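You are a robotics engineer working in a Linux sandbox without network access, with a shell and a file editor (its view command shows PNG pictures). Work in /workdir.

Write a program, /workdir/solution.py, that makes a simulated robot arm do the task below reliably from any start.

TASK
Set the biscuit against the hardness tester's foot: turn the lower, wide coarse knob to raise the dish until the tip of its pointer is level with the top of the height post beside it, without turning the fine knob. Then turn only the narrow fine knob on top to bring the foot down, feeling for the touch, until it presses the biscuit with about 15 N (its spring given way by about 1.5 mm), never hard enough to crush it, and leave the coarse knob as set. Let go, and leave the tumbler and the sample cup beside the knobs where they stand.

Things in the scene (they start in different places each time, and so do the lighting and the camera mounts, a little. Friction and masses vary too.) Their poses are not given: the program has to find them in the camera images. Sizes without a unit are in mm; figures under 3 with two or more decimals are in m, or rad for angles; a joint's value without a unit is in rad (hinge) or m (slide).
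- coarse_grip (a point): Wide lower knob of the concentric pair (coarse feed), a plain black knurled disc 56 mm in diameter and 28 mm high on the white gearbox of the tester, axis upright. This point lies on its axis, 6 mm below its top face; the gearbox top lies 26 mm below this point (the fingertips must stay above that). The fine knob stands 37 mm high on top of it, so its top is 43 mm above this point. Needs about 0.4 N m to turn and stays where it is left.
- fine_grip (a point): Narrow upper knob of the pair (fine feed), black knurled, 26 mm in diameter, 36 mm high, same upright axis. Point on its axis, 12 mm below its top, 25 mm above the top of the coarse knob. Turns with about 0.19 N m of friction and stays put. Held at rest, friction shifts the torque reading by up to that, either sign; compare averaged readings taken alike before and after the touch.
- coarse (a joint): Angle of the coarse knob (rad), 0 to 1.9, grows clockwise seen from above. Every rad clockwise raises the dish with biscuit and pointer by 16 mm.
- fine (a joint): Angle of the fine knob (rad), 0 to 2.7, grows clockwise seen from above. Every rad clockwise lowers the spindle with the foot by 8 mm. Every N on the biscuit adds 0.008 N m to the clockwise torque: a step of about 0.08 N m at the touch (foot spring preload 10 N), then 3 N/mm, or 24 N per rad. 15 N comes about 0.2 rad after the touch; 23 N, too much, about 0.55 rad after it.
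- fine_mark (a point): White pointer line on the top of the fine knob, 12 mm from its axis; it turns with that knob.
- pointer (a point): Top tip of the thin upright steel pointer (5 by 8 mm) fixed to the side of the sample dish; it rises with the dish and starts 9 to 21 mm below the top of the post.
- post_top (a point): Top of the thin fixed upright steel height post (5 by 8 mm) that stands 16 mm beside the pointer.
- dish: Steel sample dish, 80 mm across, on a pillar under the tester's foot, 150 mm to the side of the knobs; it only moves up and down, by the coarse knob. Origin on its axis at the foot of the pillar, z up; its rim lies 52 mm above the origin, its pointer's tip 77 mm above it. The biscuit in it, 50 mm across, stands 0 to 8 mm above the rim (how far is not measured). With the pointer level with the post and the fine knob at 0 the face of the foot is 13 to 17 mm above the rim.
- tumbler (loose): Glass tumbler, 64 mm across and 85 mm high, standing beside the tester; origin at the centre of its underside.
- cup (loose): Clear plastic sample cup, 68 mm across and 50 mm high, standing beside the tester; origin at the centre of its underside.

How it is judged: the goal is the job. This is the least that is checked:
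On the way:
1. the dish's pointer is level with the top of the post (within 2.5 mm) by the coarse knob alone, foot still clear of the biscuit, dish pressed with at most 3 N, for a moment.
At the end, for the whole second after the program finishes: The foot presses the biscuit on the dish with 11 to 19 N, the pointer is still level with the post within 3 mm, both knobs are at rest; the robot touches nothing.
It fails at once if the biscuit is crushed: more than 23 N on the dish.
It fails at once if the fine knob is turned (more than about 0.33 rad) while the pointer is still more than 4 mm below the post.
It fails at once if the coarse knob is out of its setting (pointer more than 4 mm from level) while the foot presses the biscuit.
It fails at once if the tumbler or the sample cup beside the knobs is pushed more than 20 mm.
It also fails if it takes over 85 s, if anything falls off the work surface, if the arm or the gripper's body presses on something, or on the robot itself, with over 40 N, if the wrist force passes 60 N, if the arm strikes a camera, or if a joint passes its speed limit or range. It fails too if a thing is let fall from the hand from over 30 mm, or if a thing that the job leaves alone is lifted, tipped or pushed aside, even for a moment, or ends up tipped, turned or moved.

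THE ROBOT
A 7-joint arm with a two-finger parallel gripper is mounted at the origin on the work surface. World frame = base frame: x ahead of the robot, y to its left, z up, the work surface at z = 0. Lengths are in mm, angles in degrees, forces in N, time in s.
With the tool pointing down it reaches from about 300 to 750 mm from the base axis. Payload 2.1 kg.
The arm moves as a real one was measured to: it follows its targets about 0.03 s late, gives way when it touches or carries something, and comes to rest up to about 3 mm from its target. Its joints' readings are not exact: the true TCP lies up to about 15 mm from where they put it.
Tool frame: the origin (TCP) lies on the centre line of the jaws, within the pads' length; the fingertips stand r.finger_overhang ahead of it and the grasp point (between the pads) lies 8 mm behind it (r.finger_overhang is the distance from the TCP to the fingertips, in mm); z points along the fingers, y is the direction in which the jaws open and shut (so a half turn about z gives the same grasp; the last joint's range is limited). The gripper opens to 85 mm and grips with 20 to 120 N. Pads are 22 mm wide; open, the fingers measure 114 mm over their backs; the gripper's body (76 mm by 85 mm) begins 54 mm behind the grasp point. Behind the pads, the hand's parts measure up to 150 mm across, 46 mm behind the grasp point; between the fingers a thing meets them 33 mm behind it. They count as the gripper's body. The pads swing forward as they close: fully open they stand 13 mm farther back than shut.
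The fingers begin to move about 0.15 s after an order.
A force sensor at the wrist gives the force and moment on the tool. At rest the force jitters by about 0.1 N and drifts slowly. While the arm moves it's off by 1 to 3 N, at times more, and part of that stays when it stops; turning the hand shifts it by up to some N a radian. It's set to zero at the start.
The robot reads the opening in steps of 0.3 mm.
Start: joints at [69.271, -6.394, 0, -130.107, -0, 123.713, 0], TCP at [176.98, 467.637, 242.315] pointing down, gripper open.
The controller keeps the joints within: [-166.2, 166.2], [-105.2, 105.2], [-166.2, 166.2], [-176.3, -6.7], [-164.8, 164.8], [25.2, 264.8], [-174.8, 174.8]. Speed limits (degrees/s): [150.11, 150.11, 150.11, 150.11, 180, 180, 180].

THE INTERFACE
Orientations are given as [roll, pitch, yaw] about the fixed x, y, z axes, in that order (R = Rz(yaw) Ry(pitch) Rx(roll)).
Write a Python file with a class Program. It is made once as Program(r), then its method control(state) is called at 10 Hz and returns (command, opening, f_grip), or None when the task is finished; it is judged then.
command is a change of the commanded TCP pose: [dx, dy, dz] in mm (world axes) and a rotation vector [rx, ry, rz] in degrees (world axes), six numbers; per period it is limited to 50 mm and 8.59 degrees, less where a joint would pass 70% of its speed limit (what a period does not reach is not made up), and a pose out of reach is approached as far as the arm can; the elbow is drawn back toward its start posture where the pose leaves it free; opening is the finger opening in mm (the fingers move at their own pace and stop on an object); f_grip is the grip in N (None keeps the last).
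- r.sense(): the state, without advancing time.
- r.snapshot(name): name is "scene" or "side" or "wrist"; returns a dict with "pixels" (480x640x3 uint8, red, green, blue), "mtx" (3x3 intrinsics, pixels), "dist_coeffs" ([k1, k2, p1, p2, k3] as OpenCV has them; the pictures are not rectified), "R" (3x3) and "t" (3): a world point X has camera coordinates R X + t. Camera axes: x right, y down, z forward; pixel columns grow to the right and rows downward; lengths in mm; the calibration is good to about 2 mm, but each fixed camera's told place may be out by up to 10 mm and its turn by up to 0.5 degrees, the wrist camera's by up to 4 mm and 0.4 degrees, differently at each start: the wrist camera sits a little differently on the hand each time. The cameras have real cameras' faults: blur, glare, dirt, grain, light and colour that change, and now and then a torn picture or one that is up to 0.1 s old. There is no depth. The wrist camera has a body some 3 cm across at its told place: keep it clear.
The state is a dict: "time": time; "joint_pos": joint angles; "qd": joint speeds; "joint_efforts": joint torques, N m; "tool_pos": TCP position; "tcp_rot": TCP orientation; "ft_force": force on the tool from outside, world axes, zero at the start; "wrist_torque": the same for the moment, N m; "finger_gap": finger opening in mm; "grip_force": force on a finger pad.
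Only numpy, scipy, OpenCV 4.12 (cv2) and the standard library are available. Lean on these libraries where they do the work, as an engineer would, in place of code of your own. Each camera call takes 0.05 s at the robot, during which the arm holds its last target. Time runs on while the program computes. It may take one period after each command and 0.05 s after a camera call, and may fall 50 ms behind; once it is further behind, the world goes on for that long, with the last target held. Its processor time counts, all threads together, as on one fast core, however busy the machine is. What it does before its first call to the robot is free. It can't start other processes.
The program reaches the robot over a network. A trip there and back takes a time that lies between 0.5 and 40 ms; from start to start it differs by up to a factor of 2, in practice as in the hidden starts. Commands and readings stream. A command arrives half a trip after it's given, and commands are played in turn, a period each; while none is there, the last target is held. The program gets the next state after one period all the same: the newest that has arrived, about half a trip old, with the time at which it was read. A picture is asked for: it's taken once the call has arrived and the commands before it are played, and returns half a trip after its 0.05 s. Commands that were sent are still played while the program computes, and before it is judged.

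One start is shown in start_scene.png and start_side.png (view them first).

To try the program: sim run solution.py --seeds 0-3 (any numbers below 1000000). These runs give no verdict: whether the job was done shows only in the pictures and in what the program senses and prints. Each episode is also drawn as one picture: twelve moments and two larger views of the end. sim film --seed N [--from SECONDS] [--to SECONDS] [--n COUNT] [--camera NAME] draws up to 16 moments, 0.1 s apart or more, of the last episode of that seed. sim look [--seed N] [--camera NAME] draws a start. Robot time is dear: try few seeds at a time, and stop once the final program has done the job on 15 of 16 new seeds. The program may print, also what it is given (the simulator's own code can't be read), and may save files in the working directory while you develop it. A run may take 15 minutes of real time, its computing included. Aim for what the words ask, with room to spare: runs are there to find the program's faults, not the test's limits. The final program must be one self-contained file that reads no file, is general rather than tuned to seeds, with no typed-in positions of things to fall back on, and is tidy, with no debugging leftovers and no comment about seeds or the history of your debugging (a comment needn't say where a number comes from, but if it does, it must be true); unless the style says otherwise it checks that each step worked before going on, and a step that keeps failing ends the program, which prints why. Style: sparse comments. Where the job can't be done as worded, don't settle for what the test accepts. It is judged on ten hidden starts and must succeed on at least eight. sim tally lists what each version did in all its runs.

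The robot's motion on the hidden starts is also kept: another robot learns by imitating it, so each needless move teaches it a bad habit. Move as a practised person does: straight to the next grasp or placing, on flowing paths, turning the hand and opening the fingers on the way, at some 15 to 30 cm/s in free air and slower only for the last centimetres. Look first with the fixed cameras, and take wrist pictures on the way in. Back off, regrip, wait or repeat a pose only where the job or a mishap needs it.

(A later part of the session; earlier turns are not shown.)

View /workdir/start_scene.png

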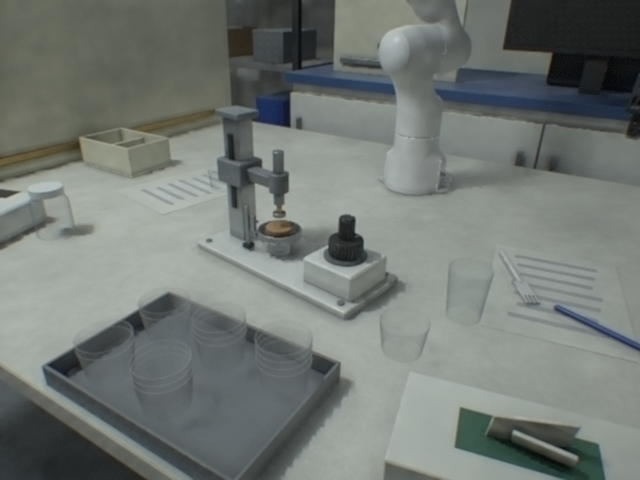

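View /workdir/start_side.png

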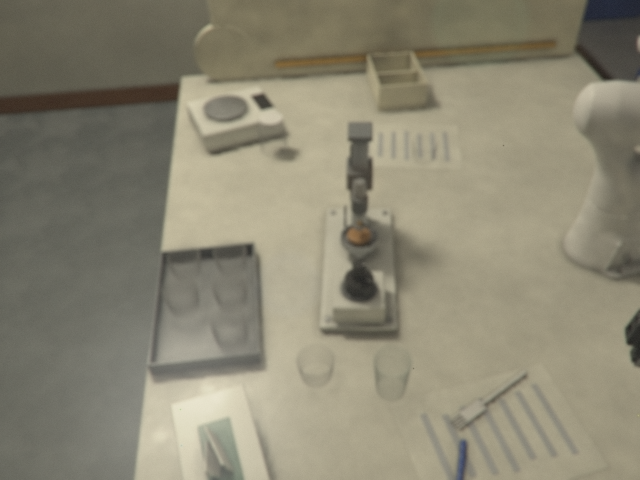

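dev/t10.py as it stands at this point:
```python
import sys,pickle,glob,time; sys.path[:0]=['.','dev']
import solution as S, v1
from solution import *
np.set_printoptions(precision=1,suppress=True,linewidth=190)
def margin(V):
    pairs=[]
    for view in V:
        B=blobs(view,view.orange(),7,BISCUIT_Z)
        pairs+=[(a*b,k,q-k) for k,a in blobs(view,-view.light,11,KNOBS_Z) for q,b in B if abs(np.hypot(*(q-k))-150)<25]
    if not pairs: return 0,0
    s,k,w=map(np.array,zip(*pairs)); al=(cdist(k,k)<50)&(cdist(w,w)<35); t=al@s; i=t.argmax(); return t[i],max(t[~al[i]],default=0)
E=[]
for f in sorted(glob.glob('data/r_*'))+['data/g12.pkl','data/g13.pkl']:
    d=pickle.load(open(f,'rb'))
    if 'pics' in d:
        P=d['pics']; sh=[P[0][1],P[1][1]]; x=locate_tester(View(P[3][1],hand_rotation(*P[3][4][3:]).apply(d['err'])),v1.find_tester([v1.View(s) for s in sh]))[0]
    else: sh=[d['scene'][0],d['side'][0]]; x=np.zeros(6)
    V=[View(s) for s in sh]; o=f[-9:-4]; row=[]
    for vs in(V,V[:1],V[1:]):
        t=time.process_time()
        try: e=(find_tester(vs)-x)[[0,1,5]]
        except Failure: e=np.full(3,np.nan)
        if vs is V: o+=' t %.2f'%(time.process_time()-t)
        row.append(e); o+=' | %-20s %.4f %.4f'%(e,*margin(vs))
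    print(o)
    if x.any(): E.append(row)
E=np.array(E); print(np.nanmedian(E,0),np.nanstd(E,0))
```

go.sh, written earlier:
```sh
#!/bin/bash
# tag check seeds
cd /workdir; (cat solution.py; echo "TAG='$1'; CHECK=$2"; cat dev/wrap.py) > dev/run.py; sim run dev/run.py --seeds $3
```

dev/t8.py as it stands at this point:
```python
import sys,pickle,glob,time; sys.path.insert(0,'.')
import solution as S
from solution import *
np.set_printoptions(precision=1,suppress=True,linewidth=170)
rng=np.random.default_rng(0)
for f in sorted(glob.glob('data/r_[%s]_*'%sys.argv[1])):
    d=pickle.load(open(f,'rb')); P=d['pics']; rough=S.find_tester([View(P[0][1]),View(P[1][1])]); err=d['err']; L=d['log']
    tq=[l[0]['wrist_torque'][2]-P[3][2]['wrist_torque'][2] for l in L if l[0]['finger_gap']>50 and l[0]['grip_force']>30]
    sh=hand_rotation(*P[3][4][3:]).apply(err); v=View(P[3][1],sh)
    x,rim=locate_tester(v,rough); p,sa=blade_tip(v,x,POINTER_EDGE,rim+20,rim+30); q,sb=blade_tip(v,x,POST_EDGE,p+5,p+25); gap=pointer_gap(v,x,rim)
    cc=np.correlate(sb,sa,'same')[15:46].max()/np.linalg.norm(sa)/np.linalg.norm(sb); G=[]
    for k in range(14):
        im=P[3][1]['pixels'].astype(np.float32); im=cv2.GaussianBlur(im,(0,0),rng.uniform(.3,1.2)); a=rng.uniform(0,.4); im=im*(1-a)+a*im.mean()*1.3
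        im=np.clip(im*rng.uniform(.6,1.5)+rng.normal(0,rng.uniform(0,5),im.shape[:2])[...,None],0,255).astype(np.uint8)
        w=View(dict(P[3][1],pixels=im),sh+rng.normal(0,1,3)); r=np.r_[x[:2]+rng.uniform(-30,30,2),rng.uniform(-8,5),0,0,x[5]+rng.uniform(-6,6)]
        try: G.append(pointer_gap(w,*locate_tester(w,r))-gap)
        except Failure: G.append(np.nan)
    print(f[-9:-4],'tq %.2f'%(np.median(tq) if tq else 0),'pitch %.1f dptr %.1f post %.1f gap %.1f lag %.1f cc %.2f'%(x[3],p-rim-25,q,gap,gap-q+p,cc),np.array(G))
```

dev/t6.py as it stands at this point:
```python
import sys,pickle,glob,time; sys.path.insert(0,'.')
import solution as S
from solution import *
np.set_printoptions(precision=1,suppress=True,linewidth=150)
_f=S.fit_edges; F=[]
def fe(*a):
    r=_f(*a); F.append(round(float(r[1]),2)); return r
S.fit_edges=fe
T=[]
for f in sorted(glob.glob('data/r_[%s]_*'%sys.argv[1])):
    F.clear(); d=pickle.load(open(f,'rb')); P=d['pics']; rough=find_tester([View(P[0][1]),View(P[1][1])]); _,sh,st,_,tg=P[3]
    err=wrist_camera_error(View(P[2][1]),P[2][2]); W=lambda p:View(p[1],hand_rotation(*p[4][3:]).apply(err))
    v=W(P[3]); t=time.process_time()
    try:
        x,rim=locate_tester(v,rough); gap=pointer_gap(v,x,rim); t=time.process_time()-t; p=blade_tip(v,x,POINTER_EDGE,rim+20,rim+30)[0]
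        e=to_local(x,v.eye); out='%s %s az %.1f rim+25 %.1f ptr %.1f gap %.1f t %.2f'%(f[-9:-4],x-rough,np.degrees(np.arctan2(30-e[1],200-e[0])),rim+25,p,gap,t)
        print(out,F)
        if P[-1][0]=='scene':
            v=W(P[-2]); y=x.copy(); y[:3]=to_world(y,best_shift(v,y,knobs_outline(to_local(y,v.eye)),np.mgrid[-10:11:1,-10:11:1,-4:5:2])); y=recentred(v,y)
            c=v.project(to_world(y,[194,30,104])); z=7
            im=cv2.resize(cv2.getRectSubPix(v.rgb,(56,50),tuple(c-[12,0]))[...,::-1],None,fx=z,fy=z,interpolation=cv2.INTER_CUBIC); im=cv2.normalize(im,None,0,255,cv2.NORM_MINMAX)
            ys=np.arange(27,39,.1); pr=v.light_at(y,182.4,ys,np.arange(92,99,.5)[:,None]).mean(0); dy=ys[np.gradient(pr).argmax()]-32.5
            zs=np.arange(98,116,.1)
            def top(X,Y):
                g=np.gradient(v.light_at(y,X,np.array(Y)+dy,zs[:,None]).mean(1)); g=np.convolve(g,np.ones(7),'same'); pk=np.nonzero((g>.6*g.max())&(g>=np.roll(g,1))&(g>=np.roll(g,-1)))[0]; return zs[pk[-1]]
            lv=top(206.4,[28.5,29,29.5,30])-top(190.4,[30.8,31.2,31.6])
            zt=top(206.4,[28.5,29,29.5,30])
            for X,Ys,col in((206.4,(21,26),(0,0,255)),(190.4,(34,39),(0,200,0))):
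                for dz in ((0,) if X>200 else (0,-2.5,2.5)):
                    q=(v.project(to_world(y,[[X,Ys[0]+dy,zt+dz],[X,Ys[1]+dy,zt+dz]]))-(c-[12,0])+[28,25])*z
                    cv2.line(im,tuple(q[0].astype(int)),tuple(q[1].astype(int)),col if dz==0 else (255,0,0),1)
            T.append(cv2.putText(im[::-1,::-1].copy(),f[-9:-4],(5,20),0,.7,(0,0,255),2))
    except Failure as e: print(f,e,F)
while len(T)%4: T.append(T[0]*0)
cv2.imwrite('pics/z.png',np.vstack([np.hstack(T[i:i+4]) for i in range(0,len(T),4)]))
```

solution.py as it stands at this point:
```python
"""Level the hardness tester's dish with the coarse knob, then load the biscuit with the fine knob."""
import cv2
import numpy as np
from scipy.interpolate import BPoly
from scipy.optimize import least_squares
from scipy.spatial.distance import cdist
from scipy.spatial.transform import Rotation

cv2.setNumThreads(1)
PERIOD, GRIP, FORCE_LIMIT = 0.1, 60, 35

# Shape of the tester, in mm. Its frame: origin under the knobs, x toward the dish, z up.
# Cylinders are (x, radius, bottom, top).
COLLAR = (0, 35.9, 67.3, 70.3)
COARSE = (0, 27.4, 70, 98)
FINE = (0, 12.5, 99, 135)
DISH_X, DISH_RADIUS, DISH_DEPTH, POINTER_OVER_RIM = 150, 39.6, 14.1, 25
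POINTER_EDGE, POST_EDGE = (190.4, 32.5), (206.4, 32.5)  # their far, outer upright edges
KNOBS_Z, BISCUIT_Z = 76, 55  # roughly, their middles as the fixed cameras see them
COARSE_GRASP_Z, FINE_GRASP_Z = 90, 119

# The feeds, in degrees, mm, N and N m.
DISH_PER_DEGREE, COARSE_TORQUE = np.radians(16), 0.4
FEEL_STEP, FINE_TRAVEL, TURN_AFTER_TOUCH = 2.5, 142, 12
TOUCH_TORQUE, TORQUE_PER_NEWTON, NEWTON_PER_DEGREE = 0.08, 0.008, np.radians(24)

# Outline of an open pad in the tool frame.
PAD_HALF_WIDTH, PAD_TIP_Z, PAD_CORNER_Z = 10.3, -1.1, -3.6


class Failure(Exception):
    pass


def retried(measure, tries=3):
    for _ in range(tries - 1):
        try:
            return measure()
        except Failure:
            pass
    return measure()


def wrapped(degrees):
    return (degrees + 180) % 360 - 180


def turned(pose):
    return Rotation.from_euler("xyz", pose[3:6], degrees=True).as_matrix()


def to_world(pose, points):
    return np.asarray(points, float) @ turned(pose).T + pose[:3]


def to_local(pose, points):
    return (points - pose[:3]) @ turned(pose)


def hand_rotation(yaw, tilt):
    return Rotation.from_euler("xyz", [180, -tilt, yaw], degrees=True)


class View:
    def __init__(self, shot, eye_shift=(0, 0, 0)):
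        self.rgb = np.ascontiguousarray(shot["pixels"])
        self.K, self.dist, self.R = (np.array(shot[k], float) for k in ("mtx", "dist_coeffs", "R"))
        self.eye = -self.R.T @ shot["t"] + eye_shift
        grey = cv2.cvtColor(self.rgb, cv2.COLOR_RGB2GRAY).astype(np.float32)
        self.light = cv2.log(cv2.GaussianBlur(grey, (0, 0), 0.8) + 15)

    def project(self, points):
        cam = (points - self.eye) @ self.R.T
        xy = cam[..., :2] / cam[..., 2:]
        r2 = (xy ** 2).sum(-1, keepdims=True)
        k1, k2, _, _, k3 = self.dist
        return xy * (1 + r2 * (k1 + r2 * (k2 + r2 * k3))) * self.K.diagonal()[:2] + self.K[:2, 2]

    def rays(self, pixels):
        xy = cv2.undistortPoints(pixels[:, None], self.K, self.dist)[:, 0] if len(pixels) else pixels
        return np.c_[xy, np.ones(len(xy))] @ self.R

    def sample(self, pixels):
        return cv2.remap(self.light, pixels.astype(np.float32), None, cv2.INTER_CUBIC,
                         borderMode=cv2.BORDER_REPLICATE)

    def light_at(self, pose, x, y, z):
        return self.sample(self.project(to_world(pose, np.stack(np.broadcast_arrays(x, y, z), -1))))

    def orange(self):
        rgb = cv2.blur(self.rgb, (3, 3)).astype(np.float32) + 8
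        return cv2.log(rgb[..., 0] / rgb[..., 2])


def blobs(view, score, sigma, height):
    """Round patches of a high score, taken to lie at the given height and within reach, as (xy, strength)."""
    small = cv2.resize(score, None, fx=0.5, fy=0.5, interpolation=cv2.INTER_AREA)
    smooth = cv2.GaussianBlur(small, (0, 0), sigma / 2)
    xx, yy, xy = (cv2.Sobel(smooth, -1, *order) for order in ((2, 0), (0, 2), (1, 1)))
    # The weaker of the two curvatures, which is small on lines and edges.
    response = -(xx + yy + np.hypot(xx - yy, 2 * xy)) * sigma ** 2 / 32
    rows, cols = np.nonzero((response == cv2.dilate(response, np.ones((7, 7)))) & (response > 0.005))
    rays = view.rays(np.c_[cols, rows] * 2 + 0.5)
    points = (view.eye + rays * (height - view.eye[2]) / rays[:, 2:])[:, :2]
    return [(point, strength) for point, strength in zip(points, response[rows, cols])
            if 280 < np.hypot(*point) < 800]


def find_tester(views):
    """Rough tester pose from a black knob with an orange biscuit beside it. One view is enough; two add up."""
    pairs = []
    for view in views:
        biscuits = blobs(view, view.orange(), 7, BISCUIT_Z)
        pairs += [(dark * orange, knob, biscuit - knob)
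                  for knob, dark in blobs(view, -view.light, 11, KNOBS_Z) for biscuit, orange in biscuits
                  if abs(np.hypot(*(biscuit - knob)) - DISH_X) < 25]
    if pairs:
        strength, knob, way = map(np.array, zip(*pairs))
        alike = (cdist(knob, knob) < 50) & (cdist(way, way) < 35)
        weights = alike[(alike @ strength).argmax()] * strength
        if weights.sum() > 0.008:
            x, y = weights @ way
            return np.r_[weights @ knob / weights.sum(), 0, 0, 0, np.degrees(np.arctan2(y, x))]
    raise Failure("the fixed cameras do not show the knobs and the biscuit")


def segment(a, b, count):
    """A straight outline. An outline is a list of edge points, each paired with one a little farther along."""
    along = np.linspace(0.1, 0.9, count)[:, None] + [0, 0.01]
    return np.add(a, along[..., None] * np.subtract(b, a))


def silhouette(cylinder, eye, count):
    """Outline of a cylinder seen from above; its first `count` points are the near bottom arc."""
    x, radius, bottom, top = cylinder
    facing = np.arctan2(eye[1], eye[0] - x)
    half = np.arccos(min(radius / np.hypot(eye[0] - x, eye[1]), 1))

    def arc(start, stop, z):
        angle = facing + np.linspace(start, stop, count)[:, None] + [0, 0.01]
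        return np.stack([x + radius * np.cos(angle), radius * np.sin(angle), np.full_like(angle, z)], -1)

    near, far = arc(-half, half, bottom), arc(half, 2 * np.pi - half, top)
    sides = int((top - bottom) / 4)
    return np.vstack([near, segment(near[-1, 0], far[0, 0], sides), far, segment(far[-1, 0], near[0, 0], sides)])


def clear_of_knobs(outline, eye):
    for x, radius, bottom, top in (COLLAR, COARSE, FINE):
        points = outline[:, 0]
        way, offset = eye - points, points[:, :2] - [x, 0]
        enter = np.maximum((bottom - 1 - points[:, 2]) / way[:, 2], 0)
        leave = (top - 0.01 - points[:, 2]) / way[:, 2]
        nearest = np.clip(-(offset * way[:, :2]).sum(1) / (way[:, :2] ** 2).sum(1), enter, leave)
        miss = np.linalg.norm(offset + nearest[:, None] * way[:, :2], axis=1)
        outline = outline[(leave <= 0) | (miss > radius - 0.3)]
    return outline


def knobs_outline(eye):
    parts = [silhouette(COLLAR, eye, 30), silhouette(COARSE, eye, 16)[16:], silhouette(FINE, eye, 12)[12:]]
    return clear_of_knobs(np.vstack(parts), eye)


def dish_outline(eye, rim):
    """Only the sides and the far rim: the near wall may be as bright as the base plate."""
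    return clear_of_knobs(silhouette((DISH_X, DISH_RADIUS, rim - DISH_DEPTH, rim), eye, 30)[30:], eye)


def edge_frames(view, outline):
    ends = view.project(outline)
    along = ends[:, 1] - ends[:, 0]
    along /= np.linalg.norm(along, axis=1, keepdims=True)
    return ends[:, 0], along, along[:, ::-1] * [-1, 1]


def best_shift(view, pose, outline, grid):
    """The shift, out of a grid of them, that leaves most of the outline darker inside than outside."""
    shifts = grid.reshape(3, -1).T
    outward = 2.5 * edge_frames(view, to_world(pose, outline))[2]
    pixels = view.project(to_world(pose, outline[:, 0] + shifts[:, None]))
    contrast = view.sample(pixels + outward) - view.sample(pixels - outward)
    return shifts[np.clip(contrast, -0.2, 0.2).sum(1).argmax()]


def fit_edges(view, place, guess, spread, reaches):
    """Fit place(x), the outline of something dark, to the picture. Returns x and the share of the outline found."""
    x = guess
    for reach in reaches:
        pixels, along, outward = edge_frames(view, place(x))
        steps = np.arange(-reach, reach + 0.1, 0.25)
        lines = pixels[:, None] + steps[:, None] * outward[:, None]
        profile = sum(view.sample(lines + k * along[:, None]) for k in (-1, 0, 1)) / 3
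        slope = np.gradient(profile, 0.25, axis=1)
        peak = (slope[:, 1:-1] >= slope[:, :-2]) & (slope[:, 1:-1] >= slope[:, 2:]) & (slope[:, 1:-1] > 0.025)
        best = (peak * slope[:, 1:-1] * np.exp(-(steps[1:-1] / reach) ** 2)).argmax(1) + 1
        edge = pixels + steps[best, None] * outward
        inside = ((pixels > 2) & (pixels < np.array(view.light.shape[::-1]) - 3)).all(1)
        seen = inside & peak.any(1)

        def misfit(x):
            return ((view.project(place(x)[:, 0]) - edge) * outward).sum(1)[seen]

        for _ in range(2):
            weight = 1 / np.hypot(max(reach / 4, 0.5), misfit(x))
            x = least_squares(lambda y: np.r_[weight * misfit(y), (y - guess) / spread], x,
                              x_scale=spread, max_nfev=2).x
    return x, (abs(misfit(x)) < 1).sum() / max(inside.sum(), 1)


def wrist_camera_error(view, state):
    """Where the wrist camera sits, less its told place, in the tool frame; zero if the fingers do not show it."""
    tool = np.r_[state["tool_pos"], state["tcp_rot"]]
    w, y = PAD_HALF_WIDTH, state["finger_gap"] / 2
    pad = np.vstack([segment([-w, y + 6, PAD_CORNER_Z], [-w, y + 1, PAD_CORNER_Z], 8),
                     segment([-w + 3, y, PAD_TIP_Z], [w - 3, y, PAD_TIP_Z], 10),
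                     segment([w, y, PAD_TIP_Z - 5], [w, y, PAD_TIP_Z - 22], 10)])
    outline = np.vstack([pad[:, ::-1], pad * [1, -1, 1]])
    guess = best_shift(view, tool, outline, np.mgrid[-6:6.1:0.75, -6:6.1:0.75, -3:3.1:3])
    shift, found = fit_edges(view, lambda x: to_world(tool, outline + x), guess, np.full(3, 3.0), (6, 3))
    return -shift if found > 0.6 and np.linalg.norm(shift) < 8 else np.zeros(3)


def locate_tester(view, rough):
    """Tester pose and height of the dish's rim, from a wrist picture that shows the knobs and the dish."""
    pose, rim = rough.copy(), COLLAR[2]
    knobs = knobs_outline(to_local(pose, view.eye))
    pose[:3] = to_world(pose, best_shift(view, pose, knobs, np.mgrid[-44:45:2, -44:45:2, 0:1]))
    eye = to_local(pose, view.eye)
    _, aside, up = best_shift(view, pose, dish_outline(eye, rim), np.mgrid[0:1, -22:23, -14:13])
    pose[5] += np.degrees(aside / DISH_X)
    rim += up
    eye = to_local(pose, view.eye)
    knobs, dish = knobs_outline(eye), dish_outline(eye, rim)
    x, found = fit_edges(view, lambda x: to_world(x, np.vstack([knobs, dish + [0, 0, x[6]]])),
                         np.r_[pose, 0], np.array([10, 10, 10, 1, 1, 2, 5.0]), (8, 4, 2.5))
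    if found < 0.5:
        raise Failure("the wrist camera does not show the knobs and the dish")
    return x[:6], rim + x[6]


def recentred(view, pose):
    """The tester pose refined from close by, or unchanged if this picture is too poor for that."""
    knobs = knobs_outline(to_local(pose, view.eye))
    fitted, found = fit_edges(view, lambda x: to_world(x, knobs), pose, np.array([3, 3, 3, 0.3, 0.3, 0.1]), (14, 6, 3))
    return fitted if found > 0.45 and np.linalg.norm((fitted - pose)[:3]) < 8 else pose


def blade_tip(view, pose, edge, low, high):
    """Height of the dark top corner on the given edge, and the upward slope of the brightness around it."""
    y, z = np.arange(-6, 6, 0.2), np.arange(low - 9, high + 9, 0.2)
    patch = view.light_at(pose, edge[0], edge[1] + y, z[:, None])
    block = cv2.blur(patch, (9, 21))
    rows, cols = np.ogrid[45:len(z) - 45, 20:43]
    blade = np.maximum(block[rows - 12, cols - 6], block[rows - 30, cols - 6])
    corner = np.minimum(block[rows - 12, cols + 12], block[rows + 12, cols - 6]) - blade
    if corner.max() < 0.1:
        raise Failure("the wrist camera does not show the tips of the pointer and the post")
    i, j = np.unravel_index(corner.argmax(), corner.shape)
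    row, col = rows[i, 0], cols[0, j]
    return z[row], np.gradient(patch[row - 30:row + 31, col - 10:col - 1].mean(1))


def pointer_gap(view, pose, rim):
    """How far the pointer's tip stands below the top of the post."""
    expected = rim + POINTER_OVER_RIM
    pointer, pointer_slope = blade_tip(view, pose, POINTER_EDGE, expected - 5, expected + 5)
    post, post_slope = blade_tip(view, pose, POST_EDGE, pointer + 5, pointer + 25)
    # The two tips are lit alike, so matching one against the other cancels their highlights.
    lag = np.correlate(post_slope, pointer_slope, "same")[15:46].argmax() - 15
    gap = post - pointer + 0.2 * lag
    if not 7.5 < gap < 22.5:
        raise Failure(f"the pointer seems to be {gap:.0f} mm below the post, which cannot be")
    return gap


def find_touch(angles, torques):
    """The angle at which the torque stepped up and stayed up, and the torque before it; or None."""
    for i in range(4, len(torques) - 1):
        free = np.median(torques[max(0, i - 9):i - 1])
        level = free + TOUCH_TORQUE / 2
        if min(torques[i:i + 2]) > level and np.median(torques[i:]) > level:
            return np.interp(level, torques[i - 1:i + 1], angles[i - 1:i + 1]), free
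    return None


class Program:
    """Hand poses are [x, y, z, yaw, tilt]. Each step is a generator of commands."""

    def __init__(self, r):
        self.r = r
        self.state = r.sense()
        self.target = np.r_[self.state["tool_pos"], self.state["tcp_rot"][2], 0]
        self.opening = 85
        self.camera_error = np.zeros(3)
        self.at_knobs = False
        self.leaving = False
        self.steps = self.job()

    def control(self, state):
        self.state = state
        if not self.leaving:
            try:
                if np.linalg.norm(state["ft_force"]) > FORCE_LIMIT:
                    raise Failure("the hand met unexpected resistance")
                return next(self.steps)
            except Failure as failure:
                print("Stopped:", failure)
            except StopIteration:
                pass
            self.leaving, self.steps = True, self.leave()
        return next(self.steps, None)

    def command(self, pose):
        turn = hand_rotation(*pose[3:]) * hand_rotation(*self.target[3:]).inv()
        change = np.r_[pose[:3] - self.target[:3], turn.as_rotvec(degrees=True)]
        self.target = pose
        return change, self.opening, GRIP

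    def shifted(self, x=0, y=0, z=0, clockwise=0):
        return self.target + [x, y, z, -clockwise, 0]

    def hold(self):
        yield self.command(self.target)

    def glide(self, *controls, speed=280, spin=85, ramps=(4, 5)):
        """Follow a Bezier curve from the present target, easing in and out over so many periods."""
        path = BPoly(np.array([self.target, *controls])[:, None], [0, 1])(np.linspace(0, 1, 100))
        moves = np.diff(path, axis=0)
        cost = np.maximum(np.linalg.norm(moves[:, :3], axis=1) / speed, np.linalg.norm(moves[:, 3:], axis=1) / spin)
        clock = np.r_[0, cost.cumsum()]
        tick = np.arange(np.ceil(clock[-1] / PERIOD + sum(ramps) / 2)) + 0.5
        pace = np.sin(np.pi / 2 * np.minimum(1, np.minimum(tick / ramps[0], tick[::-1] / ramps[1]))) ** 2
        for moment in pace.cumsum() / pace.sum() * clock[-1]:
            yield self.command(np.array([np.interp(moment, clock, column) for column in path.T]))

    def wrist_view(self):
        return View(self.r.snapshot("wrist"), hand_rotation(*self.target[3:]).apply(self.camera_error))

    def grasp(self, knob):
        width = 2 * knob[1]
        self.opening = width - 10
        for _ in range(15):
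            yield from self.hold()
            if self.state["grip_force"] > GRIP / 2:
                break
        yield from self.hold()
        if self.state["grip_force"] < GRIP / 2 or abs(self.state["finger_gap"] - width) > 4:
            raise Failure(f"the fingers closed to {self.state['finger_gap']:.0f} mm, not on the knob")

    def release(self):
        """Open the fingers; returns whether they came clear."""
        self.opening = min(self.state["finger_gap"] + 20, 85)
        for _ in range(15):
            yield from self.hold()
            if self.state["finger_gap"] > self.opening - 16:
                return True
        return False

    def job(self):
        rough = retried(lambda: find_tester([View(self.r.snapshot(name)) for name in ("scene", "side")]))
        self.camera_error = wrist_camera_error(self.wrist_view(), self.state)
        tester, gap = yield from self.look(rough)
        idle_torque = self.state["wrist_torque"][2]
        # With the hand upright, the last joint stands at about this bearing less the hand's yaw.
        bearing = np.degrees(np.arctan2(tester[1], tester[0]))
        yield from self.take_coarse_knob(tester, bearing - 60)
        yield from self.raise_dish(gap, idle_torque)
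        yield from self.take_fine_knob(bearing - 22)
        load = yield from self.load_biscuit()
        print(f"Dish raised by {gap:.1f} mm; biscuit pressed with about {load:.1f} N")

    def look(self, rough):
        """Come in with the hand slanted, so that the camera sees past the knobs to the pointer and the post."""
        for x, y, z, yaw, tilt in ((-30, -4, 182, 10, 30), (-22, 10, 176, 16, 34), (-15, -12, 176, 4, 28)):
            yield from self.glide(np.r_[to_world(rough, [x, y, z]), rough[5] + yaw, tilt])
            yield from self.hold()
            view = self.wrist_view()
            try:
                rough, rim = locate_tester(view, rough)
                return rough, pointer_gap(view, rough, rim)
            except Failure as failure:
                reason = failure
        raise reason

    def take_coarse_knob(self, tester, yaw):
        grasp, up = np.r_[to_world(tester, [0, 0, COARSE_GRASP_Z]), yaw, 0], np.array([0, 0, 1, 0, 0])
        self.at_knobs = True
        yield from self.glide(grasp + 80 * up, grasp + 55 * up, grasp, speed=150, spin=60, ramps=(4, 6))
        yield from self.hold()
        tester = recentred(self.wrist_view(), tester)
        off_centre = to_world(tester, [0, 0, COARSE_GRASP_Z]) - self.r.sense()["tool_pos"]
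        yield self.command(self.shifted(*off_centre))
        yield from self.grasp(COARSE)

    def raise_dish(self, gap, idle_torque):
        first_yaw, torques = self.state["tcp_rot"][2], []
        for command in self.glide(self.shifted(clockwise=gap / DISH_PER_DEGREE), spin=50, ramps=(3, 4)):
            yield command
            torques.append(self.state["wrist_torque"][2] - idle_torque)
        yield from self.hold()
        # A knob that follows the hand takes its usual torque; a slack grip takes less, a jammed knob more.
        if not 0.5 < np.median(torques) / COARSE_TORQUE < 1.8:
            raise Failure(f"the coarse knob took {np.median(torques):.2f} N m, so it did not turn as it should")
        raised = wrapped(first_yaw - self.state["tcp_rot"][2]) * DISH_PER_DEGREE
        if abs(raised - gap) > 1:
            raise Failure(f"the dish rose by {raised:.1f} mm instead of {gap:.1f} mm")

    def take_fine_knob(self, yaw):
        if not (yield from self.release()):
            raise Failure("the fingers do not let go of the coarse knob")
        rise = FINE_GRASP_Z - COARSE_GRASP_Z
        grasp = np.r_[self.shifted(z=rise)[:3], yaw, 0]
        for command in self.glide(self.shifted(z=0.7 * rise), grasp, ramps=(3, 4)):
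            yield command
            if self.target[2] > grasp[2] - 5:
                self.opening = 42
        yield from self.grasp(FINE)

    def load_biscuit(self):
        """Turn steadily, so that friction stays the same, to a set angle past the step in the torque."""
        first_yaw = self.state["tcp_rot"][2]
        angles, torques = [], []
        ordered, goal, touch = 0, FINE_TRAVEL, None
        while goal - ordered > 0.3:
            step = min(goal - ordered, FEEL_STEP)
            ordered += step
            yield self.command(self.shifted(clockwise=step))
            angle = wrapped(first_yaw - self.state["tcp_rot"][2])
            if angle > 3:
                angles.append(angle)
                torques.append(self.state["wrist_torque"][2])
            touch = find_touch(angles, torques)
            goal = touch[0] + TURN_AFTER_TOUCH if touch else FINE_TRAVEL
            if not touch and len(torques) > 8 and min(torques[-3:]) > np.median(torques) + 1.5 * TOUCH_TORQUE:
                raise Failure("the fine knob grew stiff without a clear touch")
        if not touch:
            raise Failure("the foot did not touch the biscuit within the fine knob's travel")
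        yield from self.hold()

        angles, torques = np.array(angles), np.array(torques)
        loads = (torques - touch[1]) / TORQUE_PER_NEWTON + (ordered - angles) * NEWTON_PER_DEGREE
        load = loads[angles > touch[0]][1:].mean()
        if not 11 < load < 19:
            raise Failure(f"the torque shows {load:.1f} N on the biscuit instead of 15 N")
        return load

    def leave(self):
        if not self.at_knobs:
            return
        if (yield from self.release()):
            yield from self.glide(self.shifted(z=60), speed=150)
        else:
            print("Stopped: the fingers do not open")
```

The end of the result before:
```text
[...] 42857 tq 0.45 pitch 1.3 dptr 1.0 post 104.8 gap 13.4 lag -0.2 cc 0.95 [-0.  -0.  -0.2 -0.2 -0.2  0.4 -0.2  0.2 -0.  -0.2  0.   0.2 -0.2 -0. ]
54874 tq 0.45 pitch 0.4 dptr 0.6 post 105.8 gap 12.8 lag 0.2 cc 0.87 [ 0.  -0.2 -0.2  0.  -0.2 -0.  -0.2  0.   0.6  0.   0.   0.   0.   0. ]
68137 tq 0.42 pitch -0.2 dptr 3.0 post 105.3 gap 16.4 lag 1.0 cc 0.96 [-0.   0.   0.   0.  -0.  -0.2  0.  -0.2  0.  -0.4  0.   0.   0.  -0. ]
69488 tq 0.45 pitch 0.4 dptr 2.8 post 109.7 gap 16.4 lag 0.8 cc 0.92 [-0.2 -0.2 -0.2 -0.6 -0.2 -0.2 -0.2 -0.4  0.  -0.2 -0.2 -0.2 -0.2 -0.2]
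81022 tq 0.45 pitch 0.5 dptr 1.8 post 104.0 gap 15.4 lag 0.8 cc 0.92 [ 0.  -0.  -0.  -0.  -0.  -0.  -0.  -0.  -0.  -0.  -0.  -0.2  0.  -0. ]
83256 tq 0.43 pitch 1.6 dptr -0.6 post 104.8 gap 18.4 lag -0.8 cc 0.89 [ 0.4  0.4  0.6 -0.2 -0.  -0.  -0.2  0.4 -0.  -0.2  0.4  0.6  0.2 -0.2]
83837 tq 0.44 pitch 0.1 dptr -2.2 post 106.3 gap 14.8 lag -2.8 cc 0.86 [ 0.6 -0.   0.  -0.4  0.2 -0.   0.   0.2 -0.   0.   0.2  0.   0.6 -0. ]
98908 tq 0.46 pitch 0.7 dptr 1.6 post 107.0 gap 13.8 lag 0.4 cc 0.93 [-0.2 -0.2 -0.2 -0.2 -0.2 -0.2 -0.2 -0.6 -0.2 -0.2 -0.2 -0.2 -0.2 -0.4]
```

```bash
cd /workdir; sed -i 's/KNOBS_Z, BISCUIT_Z = 76, 55 /KNOBS_Z, BISCUIT_Z = 76, 61 /; s/\[15:46\].argmax() - 15/[10:51].argmax() - 20/; s/expected - 5, expected + 5/expected - 5, expected + 6/' solution.py; python3 dev/t10.py | tail -7; python3 dev/t8.py abde | python3 -c "
import sys,re,numpy as np
v=np.array([float(x) for l in sys.stdin for x in l.split('[')[1].strip(' ]\n').split()]); print(len(v),np.isnan(v).sum(),np.nanmax(abs(v)))"
dev/go.sh f 1 203,208,300-305 | grep -v drawn; python3 dev/t6.py f; cp pics/z.png pics/lv.png
```

View /workdir/pics/lv.png

```text
a/g12 t 0.02 | [ 554.    10.9 -101.9] 0.0537 0.0059 | [nan nan nan]        0.0035 0.0020 | [ 551.8   10.9 -101.6] 0.0502 0.0041
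a/g13 t 0.02 | [586.8  74.1 -88.7]  0.0410 0.0021 | [nan nan nan]        0.0049 0.0021 | [586.   74.1 -87.2]  0.0361 0.0015
[[-5.   4.7 -1. ]
 [-2.   2.7 -1.1]
 [-5.9  6.  -0.8]] [[ 5.3  6.8  1.2]
 [11.7  7.8  2.6]
 [ 5.3  9.9  0.9]]
392 5 0.8
seed 203: ran (15.82 s, 0.05 s of it while the program computed)
  peaks (forces smoothed over 0.04 s; joint_speed as a share of its limit): {'wrist_N': 14.9, 'joint_speed': 0.73}
  printed:
    Dish raised by 15.8 mm; biscuit pressed with about 16.7 N
    end at 12.4
seed 208: ran (17.42 s, 0.05 s of it while the program computed)
  peaks (forces smoothed over 0.04 s; joint_speed as a share of its limit): {'wrist_N': 15.27, 'joint_speed': 0.73}
  printed:
    Dish raised by 13.2 mm; biscuit pressed with about 15.2 N
    end at 13.5
seed 300: ran (16.77 s)
  peaks (forces smoothed over 0.04 s; joint_speed as a share of its limit): {'wrist_N': 14.04, 'joint_speed': 0.71}
  printed:
    Dish raised by 13.6 mm; biscuit pressed with about 15.7 N
    end at 13.2
seed 301: ran (18.26 s, 0.05 s of it while the program computed)
  peaks (forces smoothed over 0.04 s; joint_speed as a share of its limit): {'wrist_N': 13.48, 'joint_speed': 0.74}
  printed:
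    Dish raised by 17.4 mm; biscuit pressed with about 15.4 N
    end at 14.0
seed 302: ran (14.93 s, 0.06 s of it while the program computed)
  peaks (forces smoothed over 0.04 s; joint_speed as a share of its limit): {'wrist_N': 14.89, 'joint_speed': 0.73}
  printed:
    Dish raised by 14.4 mm; biscuit pressed with about 15.2 N
    end at 11.6
seed 303: ran (18.83 s, 0.06 s of it while the program computed)
  peaks (forces smoothed over 0.04 s; joint_speed as a share of its limit): {'wrist_N': 15.75, 'joint_speed': 0.73}
  printed:
    Dish raised by 7.8 mm; biscuit pressed with about 13.8 N
    end at 14.5
seed 304: ran (19.16 s, 0.05 s of it while the program computed)
  peaks (forces smoothed over 0.04 s; joint_speed as a share of its limit): {'wrist_N': 13.37, 'joint_speed': 0.73}
  printed:
    Dish raised by 18.2 mm; biscuit pressed with about 15.2 N
    end at 14.9
seed 305: ran (16.17 s)
  peaks (forces smoothed over 0.04 s; joint_speed as a share of its limit): {'wrist_N': 14.1, 'joint_speed': 0.73}
  printed:
    Dish raised by 16.6 mm; biscuit pressed with about 15.1 N
    end at 12.7
8 run
_2942 [12.7 -1.9 -2.   0.8 -0.   2. ] az 9.3 rim+25 88.0 ptr 88.6 gap 15.8 t 0.10 [1.0, 0.87]
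34184 [ 1.9 -1.2 -1.3  0.7 -0.9  2.9] az 7.5 rim+25 86.0 ptr 88.2 gap 16.6 t 0.09 [1.0, 0.67]
51638 [ 3.3  0.7 -2.   1.6  0.7  2.3] az 7.3 rim+25 91.9 ptr 93.7 gap 13.6 t 0.08 [1.0, 0.85]
54935 [ -2.5 -14.2  -2.4   1.6  -0.1   3. ] az 5.6 rim+25 91.3 ptr 92.3 gap 14.4 t 0.09 [1.0, 0.84]
68892 [-3.7 -8.5 -2.1  0.2  0.1  1.1] az 7.5 rim+25 92.3 ptr 94.1 gap 13.2 t 0.10 [0.93, 0.78]
75470 [ 8.1 -5.8 -1.7  0.5 -1.  -0.5] az 9.3 rim+25 82.7 ptr 80.7 gap 17.4 t 0.10 [1.0, 0.71]
87668 [14.3  3.2 -2.5  0.9  0.3  1.3] az 10.0 rim+25 91.9 ptr 93.3 gap 7.8 t 0.09 [1.0, 0.74]
88753 [13.9 15.7 -2.   1.3  0.6 -0.6] az 10.4 rim+25 86.3 ptr 88.1 gap 18.2 t 0.09 [1.0, 0.8]
```

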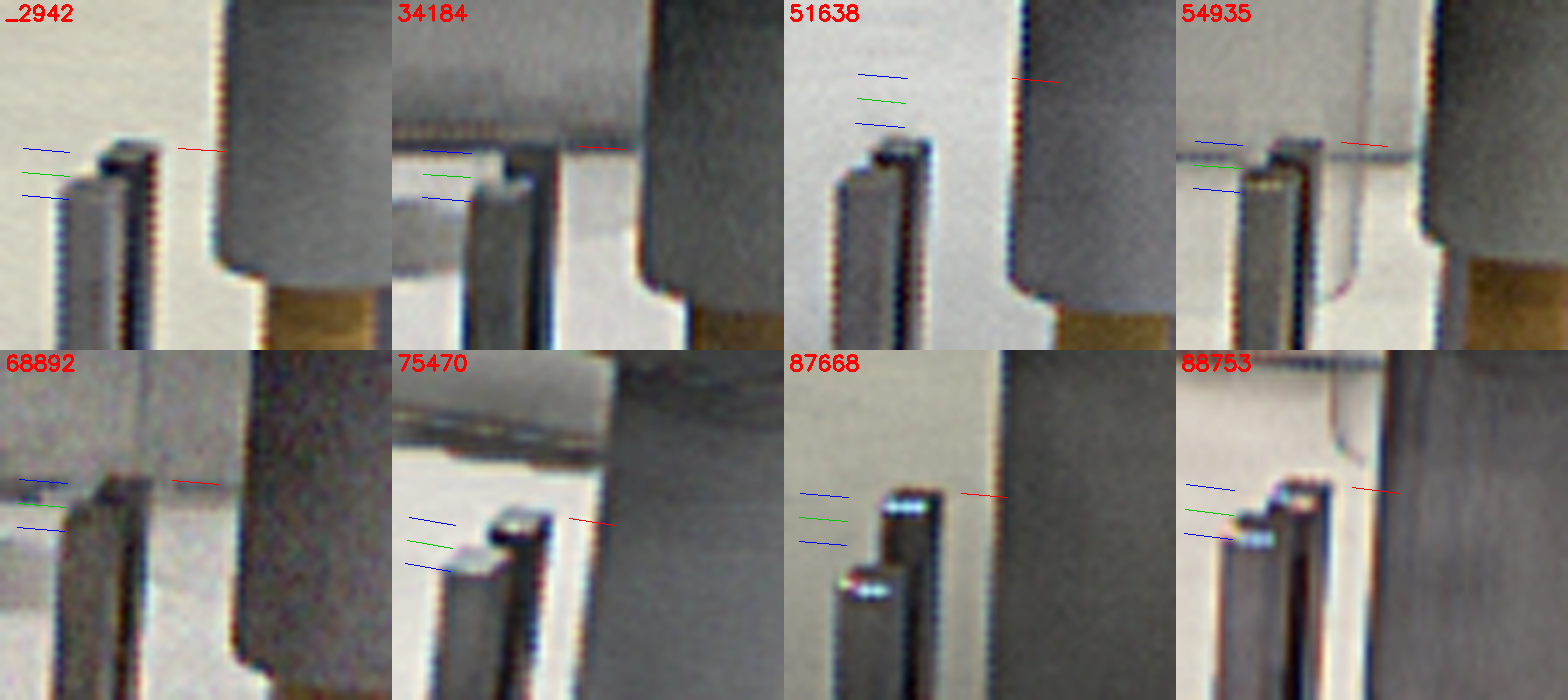

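```bash
cd /workdir; cat > dev/t11.py <<'E'
import sys,pickle,glob,time; sys.path[:0]=['.','dev']
from solution import *
T=[]
for f in sorted(glob.glob('data/r_*')):
    d=pickle.load(open(f,'rb')); P=d['pics']; v=View(P[3][1],hand_rotation(*P[3][4][3:]).apply(d['err'])); x,rim=locate_tester(v,find_tester([View(P[0][1]),View(P[1][1])]))
    p,sa=blade_tip(v,x,POINTER_EDGE,rim+20,rim+31); q,sb=blade_tip(v,x,POST_EDGE,p+5,p+25)
    try: g=pointer_gap(v,x,rim)
    except Failure: g=0
    row=[]
    for E,z in((POST_EDGE,p+g),(POINTER_EDGE,p)):
        pt=v.light_at(x,E[0],E[1]+np.arange(-8,6,.1),(z+np.arange(9,-9,-.1))[:,None]); im=cv2.cvtColor(cv2.normalize(np.exp(pt),None,0,255,cv2.NORM_MINMAX).astype(np.uint8),cv2.COLOR_GRAY2BGR)
        cv2.line(im,(85,90),(140,90),(0,0,255)); row.append(im)
    cv2.line(row[0],(0,int(90-(q-p-g)*10)),(15,int(90-(q-p-g)*10)),(0,255,0))
    T.append(cv2.putText(np.vstack(row),'%s %.1f'%(f[-9:-4],g),(2,14),0,.5,(255,0,0),1))
while len(T)%13: T.append(T[0]*0)
cv2.imwrite('pics/z.png',np.vstack([np.hstack(T[i:i+13]) for i in range(0,len(T),13)]))
E
python3 dev/t11.py
```

View /workdir/pics/z.png

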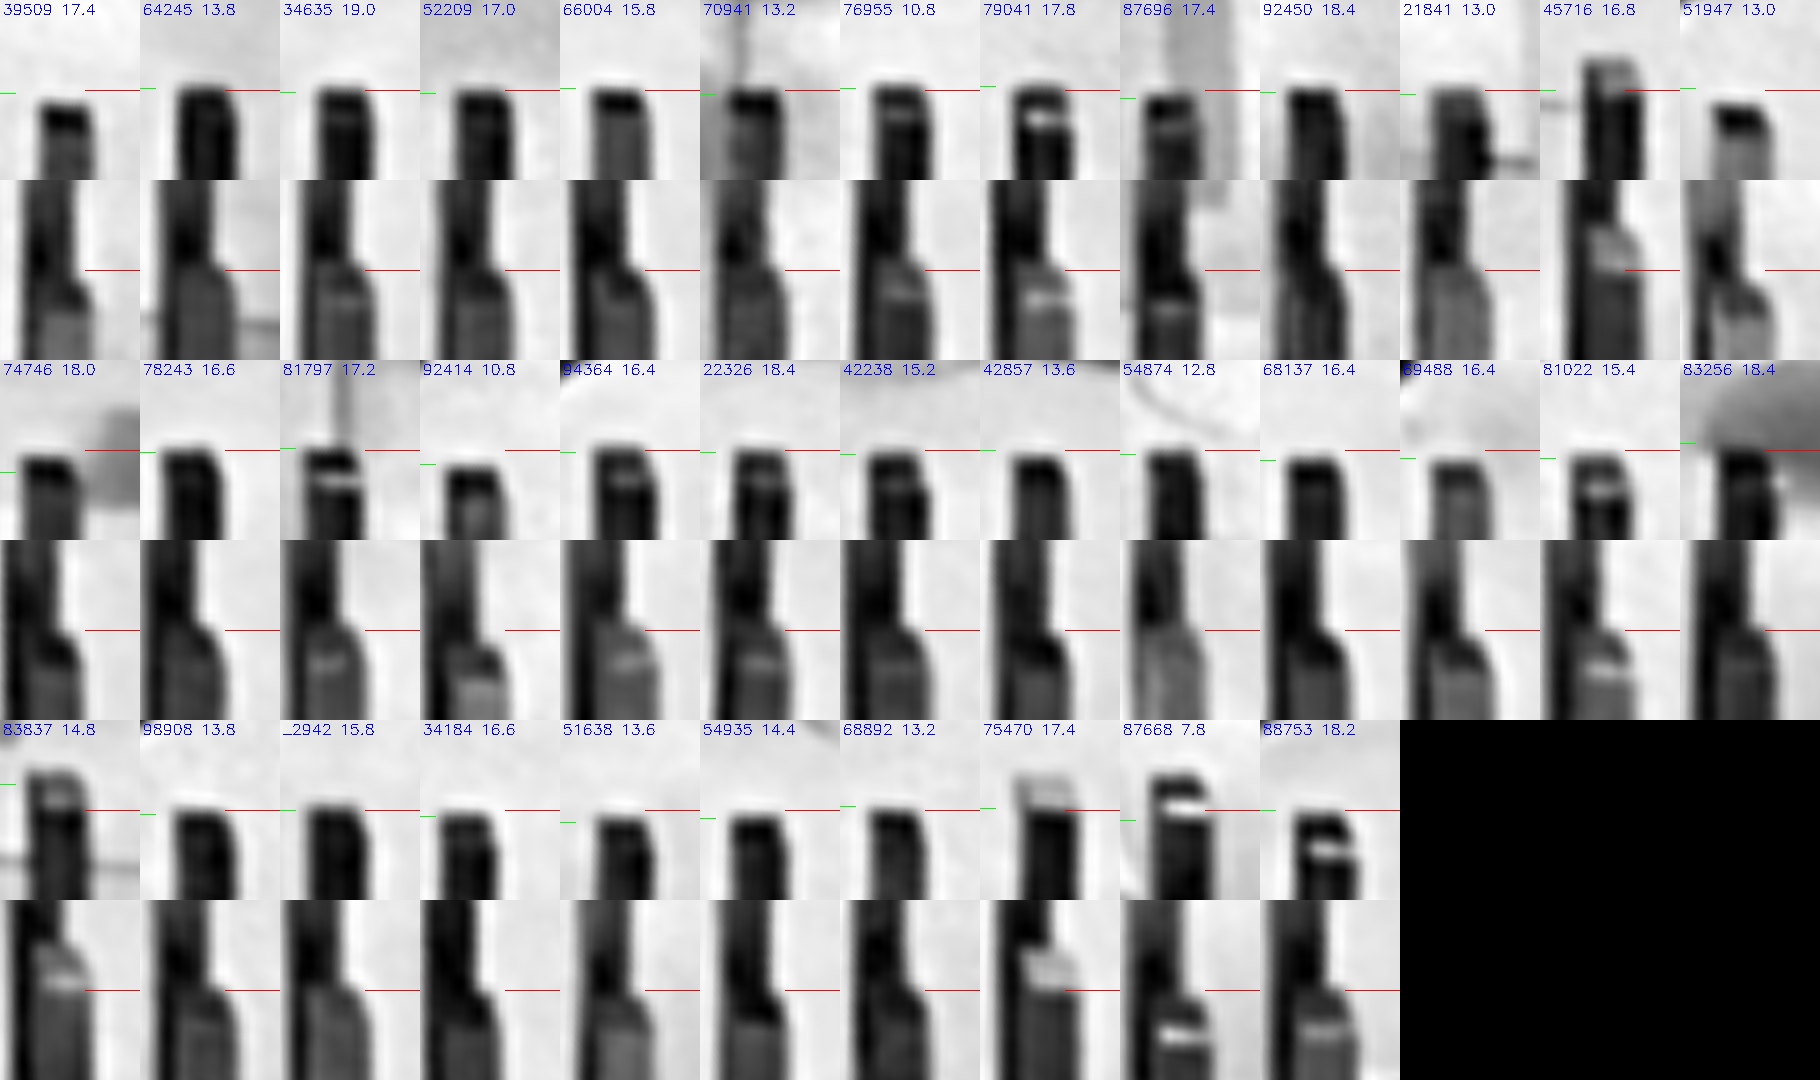

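```bash
cd /workdir; cp solution.py dev/v2.py; python3 - <<'E'
s=open('solution.py').read()
a=s.index("def blade_tip"); b=s.index("def find_touch")
s=s[:a]+'''def blade_tip(view, pose, edge, low, high, span):
    """Height of the dark top corner on the given edge, and the upward slope of the brightness within `span` of it."""
    y, z = edge[1] + np.arange(-6, 6, TIP_STEP), np.arange(low - 9, high + 9, TIP_STEP)
    block = cv2.blur(view.light_at(pose, edge[0], y, z[:, None]), (9, 21))
    rows, cols = np.ogrid[45:len(z) - 45, 20:43]
    blade = np.maximum(block[rows - 12, cols - 6], block[rows - 30, cols - 6])
    corner = np.minimum(block[rows - 12, cols + 12], block[rows + 12, cols - 6]) - blade
    if corner.max() < 0.1:
        raise Failure("the wrist camera does not show the tips of the pointer and the post")
    i, j = np.unravel_index(corner.argmax(), corner.shape)
    height, col = z[rows[i, 0]], cols[0, j]
    strip = view.light_at(pose, edge[0], y[col - 10:col - 1], height + np.arange(-span, span, TIP_STEP)[:, None])
    return height, np.gradient(strip.mean(1))


def pointer_gap(view, pose, rim):
    """How far the pointer's tip stands below the top of the post."""
    expected = rim + POINTER_OVER_RIM
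    pointer, pointer_slope = blade_tip(view, pose, POINTER_EDGE, expected - 5, expected + 6, 7)
    post, post_slope = blade_tip(view, pose, POST_EDGE, pointer + 4, pointer + 26, 14)
    # A highlight can split a tip in two. Both tips are lit alike, so match one against the other.
    match = cv2.matchTemplate(post_slope, pointer_slope, cv2.TM_CCORR_NORMED).ravel()
    gaps = post - pointer + TIP_STEP * (np.arange(len(match)) - len(match) // 2)
    gap = gaps[match.argmax()]
    if match.max() < 0.5 or match.max() - match[abs(gaps - gap) > 2].max() < 0.12:
        raise Failure("the tips of the pointer and the post do not match clearly")
    if not 8 < gap < 22:
        raise Failure(f"the pointer seems to be {gap:.0f} mm below the post, which cannot be")
    return gap


'''+s[b:]
s=s.replace("PERIOD, GRIP, FORCE_LIMIT = 0.1, 60, 35\n","PERIOD, GRIP, FORCE_LIMIT = 0.1, 60, 35\nTIP_STEP = 0.2  # mm per sample around the tips of the pointer and the post\n")
open('solution.py','w').write(s)
E
sed -i 's/rim+20,rim+30)\[0\]/rim+20,rim+31,7)[0]/' dev/t6.py
cat > dev/t8.py <<'E'
import sys,pickle,glob,time; sys.path[:0]=['.','dev']
import solution as S, v2
from solution import *
np.set_printoptions(precision=1,suppress=True,linewidth=190)
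rng=np.random.default_rng(0); M=[]; _m=cv2.matchTemplate
def mt(*a):
    r=_m(*a); m=r.ravel(); M.append((m.max(),m[abs(np.arange(len(m))-m.argmax())>10].max())); return r
cv2.matchTemplate=mt; A=[]
for f in sorted(glob.glob('data/r_[%s]_*'%sys.argv[1])):
    d=pickle.load(open(f,'rb')); P=d['pics']; rough=find_tester([View(P[0][1]),View(P[1][1])]); err=d['err']
    sh=hand_rotation(*P[3][4][3:]).apply(err); v=View(P[3][1],sh)
    x,rim=locate_tester(v,rough); old=v2.pointer_gap(v,x,rim)
    try: gap=pointer_gap(v,x,rim)
    except Failure: gap=np.nan
    m=M[-1]; G=[]
    for k in range(14):
        im=P[3][1]['pixels'].astype(np.float32); im=cv2.GaussianBlur(im,(0,0),rng.uniform(.3,1.2)); a=rng.uniform(0,.4); im=im*(1-a)+a*im.mean()*1.3
        im=np.clip(im*rng.uniform(.6,1.5)+rng.normal(0,rng.uniform(0,5),im.shape[:2])[...,None],0,255).astype(np.uint8)
        w=View(dict(P[3][1],pixels=im),sh+rng.normal(0,1,3)); r=np.r_[x[:2]+rng.uniform(-30,30,2),rng.uniform(-8,5),0,0,x[5]+rng.uniform(-6,6)]
        try: G.append(pointer_gap(w,*locate_tester(w,r))-(old if gap!=gap else gap))
        except Failure: G.append(np.nan)
    A+=G; print(f[-9:-4],'old %.1f gap %.1f ncc %.2f 2nd %.2f'%(old,gap,*m),np.array(G))
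A=np.array(A); print(len(A),np.isnan(A).sum(),np.nanmax(abs(A)))
E
python3 dev/t8.py abdef
```

```text
39509 old 17.4 gap 17.4 ncc 0.95 2nd 0.10 [ 0. -0.  0.  0.  0.  0.  0. -0.  0.  0.  0.  0.  0.  0.]
64245 old 13.8 gap 13.8 ncc 0.98 2nd 0.09 [ 0.   0.   0.   0.   0.   0.  -0.  -0.  -0.   0.2  0.   0.   0.   0. ]
34635 old 19.0 gap 19.0 ncc 0.91 2nd 0.25 [ 0.   0.   0.  -0.  -0.6  0.  -0.  -0.   0.   0.   0.2  nan  0.   0. ]
52209 old 17.0 gap 17.0 ncc 0.95 2nd 0.11 [ 0.   0.   nan  0.   0.   0.  -0.2 -0.2 -0.2  0.2  0.   0.   0.   0. ]
66004 old 15.8 gap 15.8 ncc 0.92 2nd 0.05 [ 0.   0.2  0.   0.2  0.   0.   0.2  0.2 -0.2  0.   0.   0.   0.   0. ]
70941 old 13.2 gap 13.2 ncc 0.88 2nd 0.15 [0.  0.  0.2 0.  0.2 0.  0.  0.  0.  0.  nan 0.  0.  0. ]
76955 old 10.8 gap 10.8 ncc 0.93 2nd 0.45 [-0.  -0.2 -0.2  0.   0.  -0.2  0.  -0.2  0.   0.2  0.  -0.2  0.   0. ]
79041 old 17.8 gap 17.8 ncc 0.96 2nd 0.49 [ 0.2  0.   0.   0.   0.   0.   0.   0.   0.   0.   0.  -0.   0.2  0. ]
87696 old 17.4 gap 17.4 ncc 0.84 2nd 0.30 [ nan -0.  -0.  -0.  -0.  -0.  -0.8  0.2 -0.  -0.   0.   0.2  0.   0.2]
92450 old 18.4 gap 18.4 ncc 0.90 2nd 0.17 [-0.8  0.2  0.2  0.2  0.2  0.2  0.4  0.2  0.2  0.2  nan -0.6  0.2  0.2]
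21841 old 13.0 gap 13.0 ncc 0.85 2nd 0.40 [-0.   0.2  0.2  nan -0.   0.2  0.2 -0.6 -0.6  0.2  0.   0.  -0.6 -0. ]
45716 old 16.8 gap 16.8 ncc 0.87 2nd 0.45 [-0.8 -0.  -0.2 -0.  -0.2 -0.2 -0.2 -0.2 -0.2 -0.6 -0.2 -0.2 -0.2 -0. ]
51947 old 13.0 gap 13.0 ncc 0.93 2nd 0.06 [ 0.2  0.2  0.2  0.2 -0.2  0.2  0.2 -0.2  0.   0.2 -0.2  0.2  0.2  0. ]
74746 old 18.0 gap 18.2 ncc 0.94 2nd 0.10 [ 0.  -0.2 -0.6 -0.2  0.  -0.6 -0.6  0.  -0.2  0.   0.  -0.4  0.   0. ]
78243 old 16.6 gap 16.6 ncc 0.96 2nd 0.09 [-0.   0.  -0.   0.  -0.6 -0.   0.  -0.  -0.  -0.   0.  -0.  -0.4 -0. ]
81797 old 17.2 gap 17.2 ncc 0.65 2nd 0.33 [ 0.4  0.4  0.   0.   0.2 -0.   0.6 -0.2  0.4  0.6  0.   0.2 -0.   0. ]
92414 old 10.8 gap 10.8 ncc 0.94 2nd 0.13 [ 0.   0.   0.  -0.2  0.   0.   0.   0.   0.   0.   0.   0.   0.   0. ]
94364 old 16.4 gap 16.4 ncc 0.95 2nd 0.37 [-0.2  0.2  0.2 -0.2  0.2 -0.   0.  -0.   0.   0.   0.   0.  -0.  -0. ]
22326 old 18.4 gap 18.4 ncc 0.88 2nd 0.36 [-0.  -0.  -0.  -0.  -0.  -0.8 -0.  -0.   0.  -0.   0.   0.   0.  -0. ]
42238 old 15.2 gap 15.2 ncc 0.94 2nd 0.22 [-0.   0.   0.   0.  -0.2  0.   0.   0.   0.   0.  -0.6  0.   0.  -0.2]
42857 old 13.6 gap 13.6 ncc 0.95 2nd 0.04 [-0.2 -0.2 -0.4 -0.4 -0.4  0.2 -0.2  0.  -0.4 -0.4 -0.2  0.  -0.4  0. ]
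54874 old 12.8 gap 12.8 ncc 0.87 2nd 0.19 [ 0.  -0.2 -0.2  0.   0.   0.  -0.2  0.   0.6  0.   0.  -0.2  0.2  0. ]
68137 old 16.4 gap 16.4 ncc 0.96 2nd 0.08 [ 0.   0.  -0.2  0.  -0.   0.   0.  -0.2 -0.2 -0.4  0.   0.  -0.   0. ]
69488 old 16.4 gap 16.4 ncc 0.92 2nd 0.12 [-0.2 -0.2 -0.4 -0.6 -0.2 -0.4  0.  -0.4 -0.  -0.2 -0.2 -0.2 -0.4 -0.2]
81022 old 15.4 gap 15.4 ncc 0.92 2nd 0.44 [ 0.  -0.  -0.  -0.  -0.  -0.  -0.  -0.  -0.  -0.  -0.  -0.2  0.  -0. ]
83256 old 18.4 gap 18.4 ncc 0.88 2nd 0.58 [ 0.4  0.2  0.4 -0.2 -0.2  0.  -0.2  0.4  0.  -0.2  0.4  0.4  0.  -0.2]
83837 old 14.8 gap 14.8 ncc 0.87 2nd 0.54 [ 0.  -0.   0.  -0.4  0.2 -0.   0.   0.   0.   0.   0.   0.   0.6 -0. ]
98908 old 13.8 gap 13.8 ncc 0.93 2nd 0.07 [-0.2 -0.2 -0.2 -0.2 -0.2 -0.2 -0.2 -0.6 -0.2 -0.2 -0.2 -0.2 -0.2 -0.4]
_2942 old 15.8 gap 15.8 ncc 0.96 2nd 0.17 [ 0.   0.6  0.   0.4  0.4  0.   0.   0.4  0.6 -0.2  0.   0.   0.4 -0.2]
34184 old 16.6 gap 16.6 ncc 0.86 2nd 0.16 [-0.   0.   0.   0.   0.   0.   0.  -0.4  0.   0.   0.   0.   0.   0. ]
51638 old 13.6 gap 13.6 ncc 0.84 2nd 0.16 [-0.2  0.  -0.   0.   0.   0.2  0.   0.   0.   0.   0.2  0.   0.   0. ]
54935 old 14.4 gap 14.4 ncc 0.91 2nd 0.08 [ 0.   0.  -0.2 -0.2 -0.2 -0.2 -0.4 -0.4 -0.2 -0.2 -0.2 -0.2 -0.2 -0.4]
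68892 old 13.2 gap 13.2 ncc 0.90 2nd 0.09 [-0.2 -0.4 -0.4 -0.4 -0.2 -0.4 -0.4 -0.2  0.4  0.2 -0.4 -0.2 -0.2 -0.4]
75470 old 17.4 gap 17.4 ncc 0.99 2nd 0.24 [ 0.   0.   0.   0.   0.   0.2  0.  -0.   0.   0.   0.   0.   0.   0. ]
87668 old 7.8 gap 12.4 ncc 0.92 2nd 0.42 [-0.   0.   0.   0.2 -0.   0.2  0.2  0.   0.   0.2  0.   0.2  0.  -0. ]
88753 old 18.2 gap 18.2 ncc 0.91 2nd 0.38 [-0.2 -0.   0.  -0.  -0.  -0.   0.  -0.  -0.  -0.2  0.  -0.   0.   0. ]
504 6 0.8000000000000114
```

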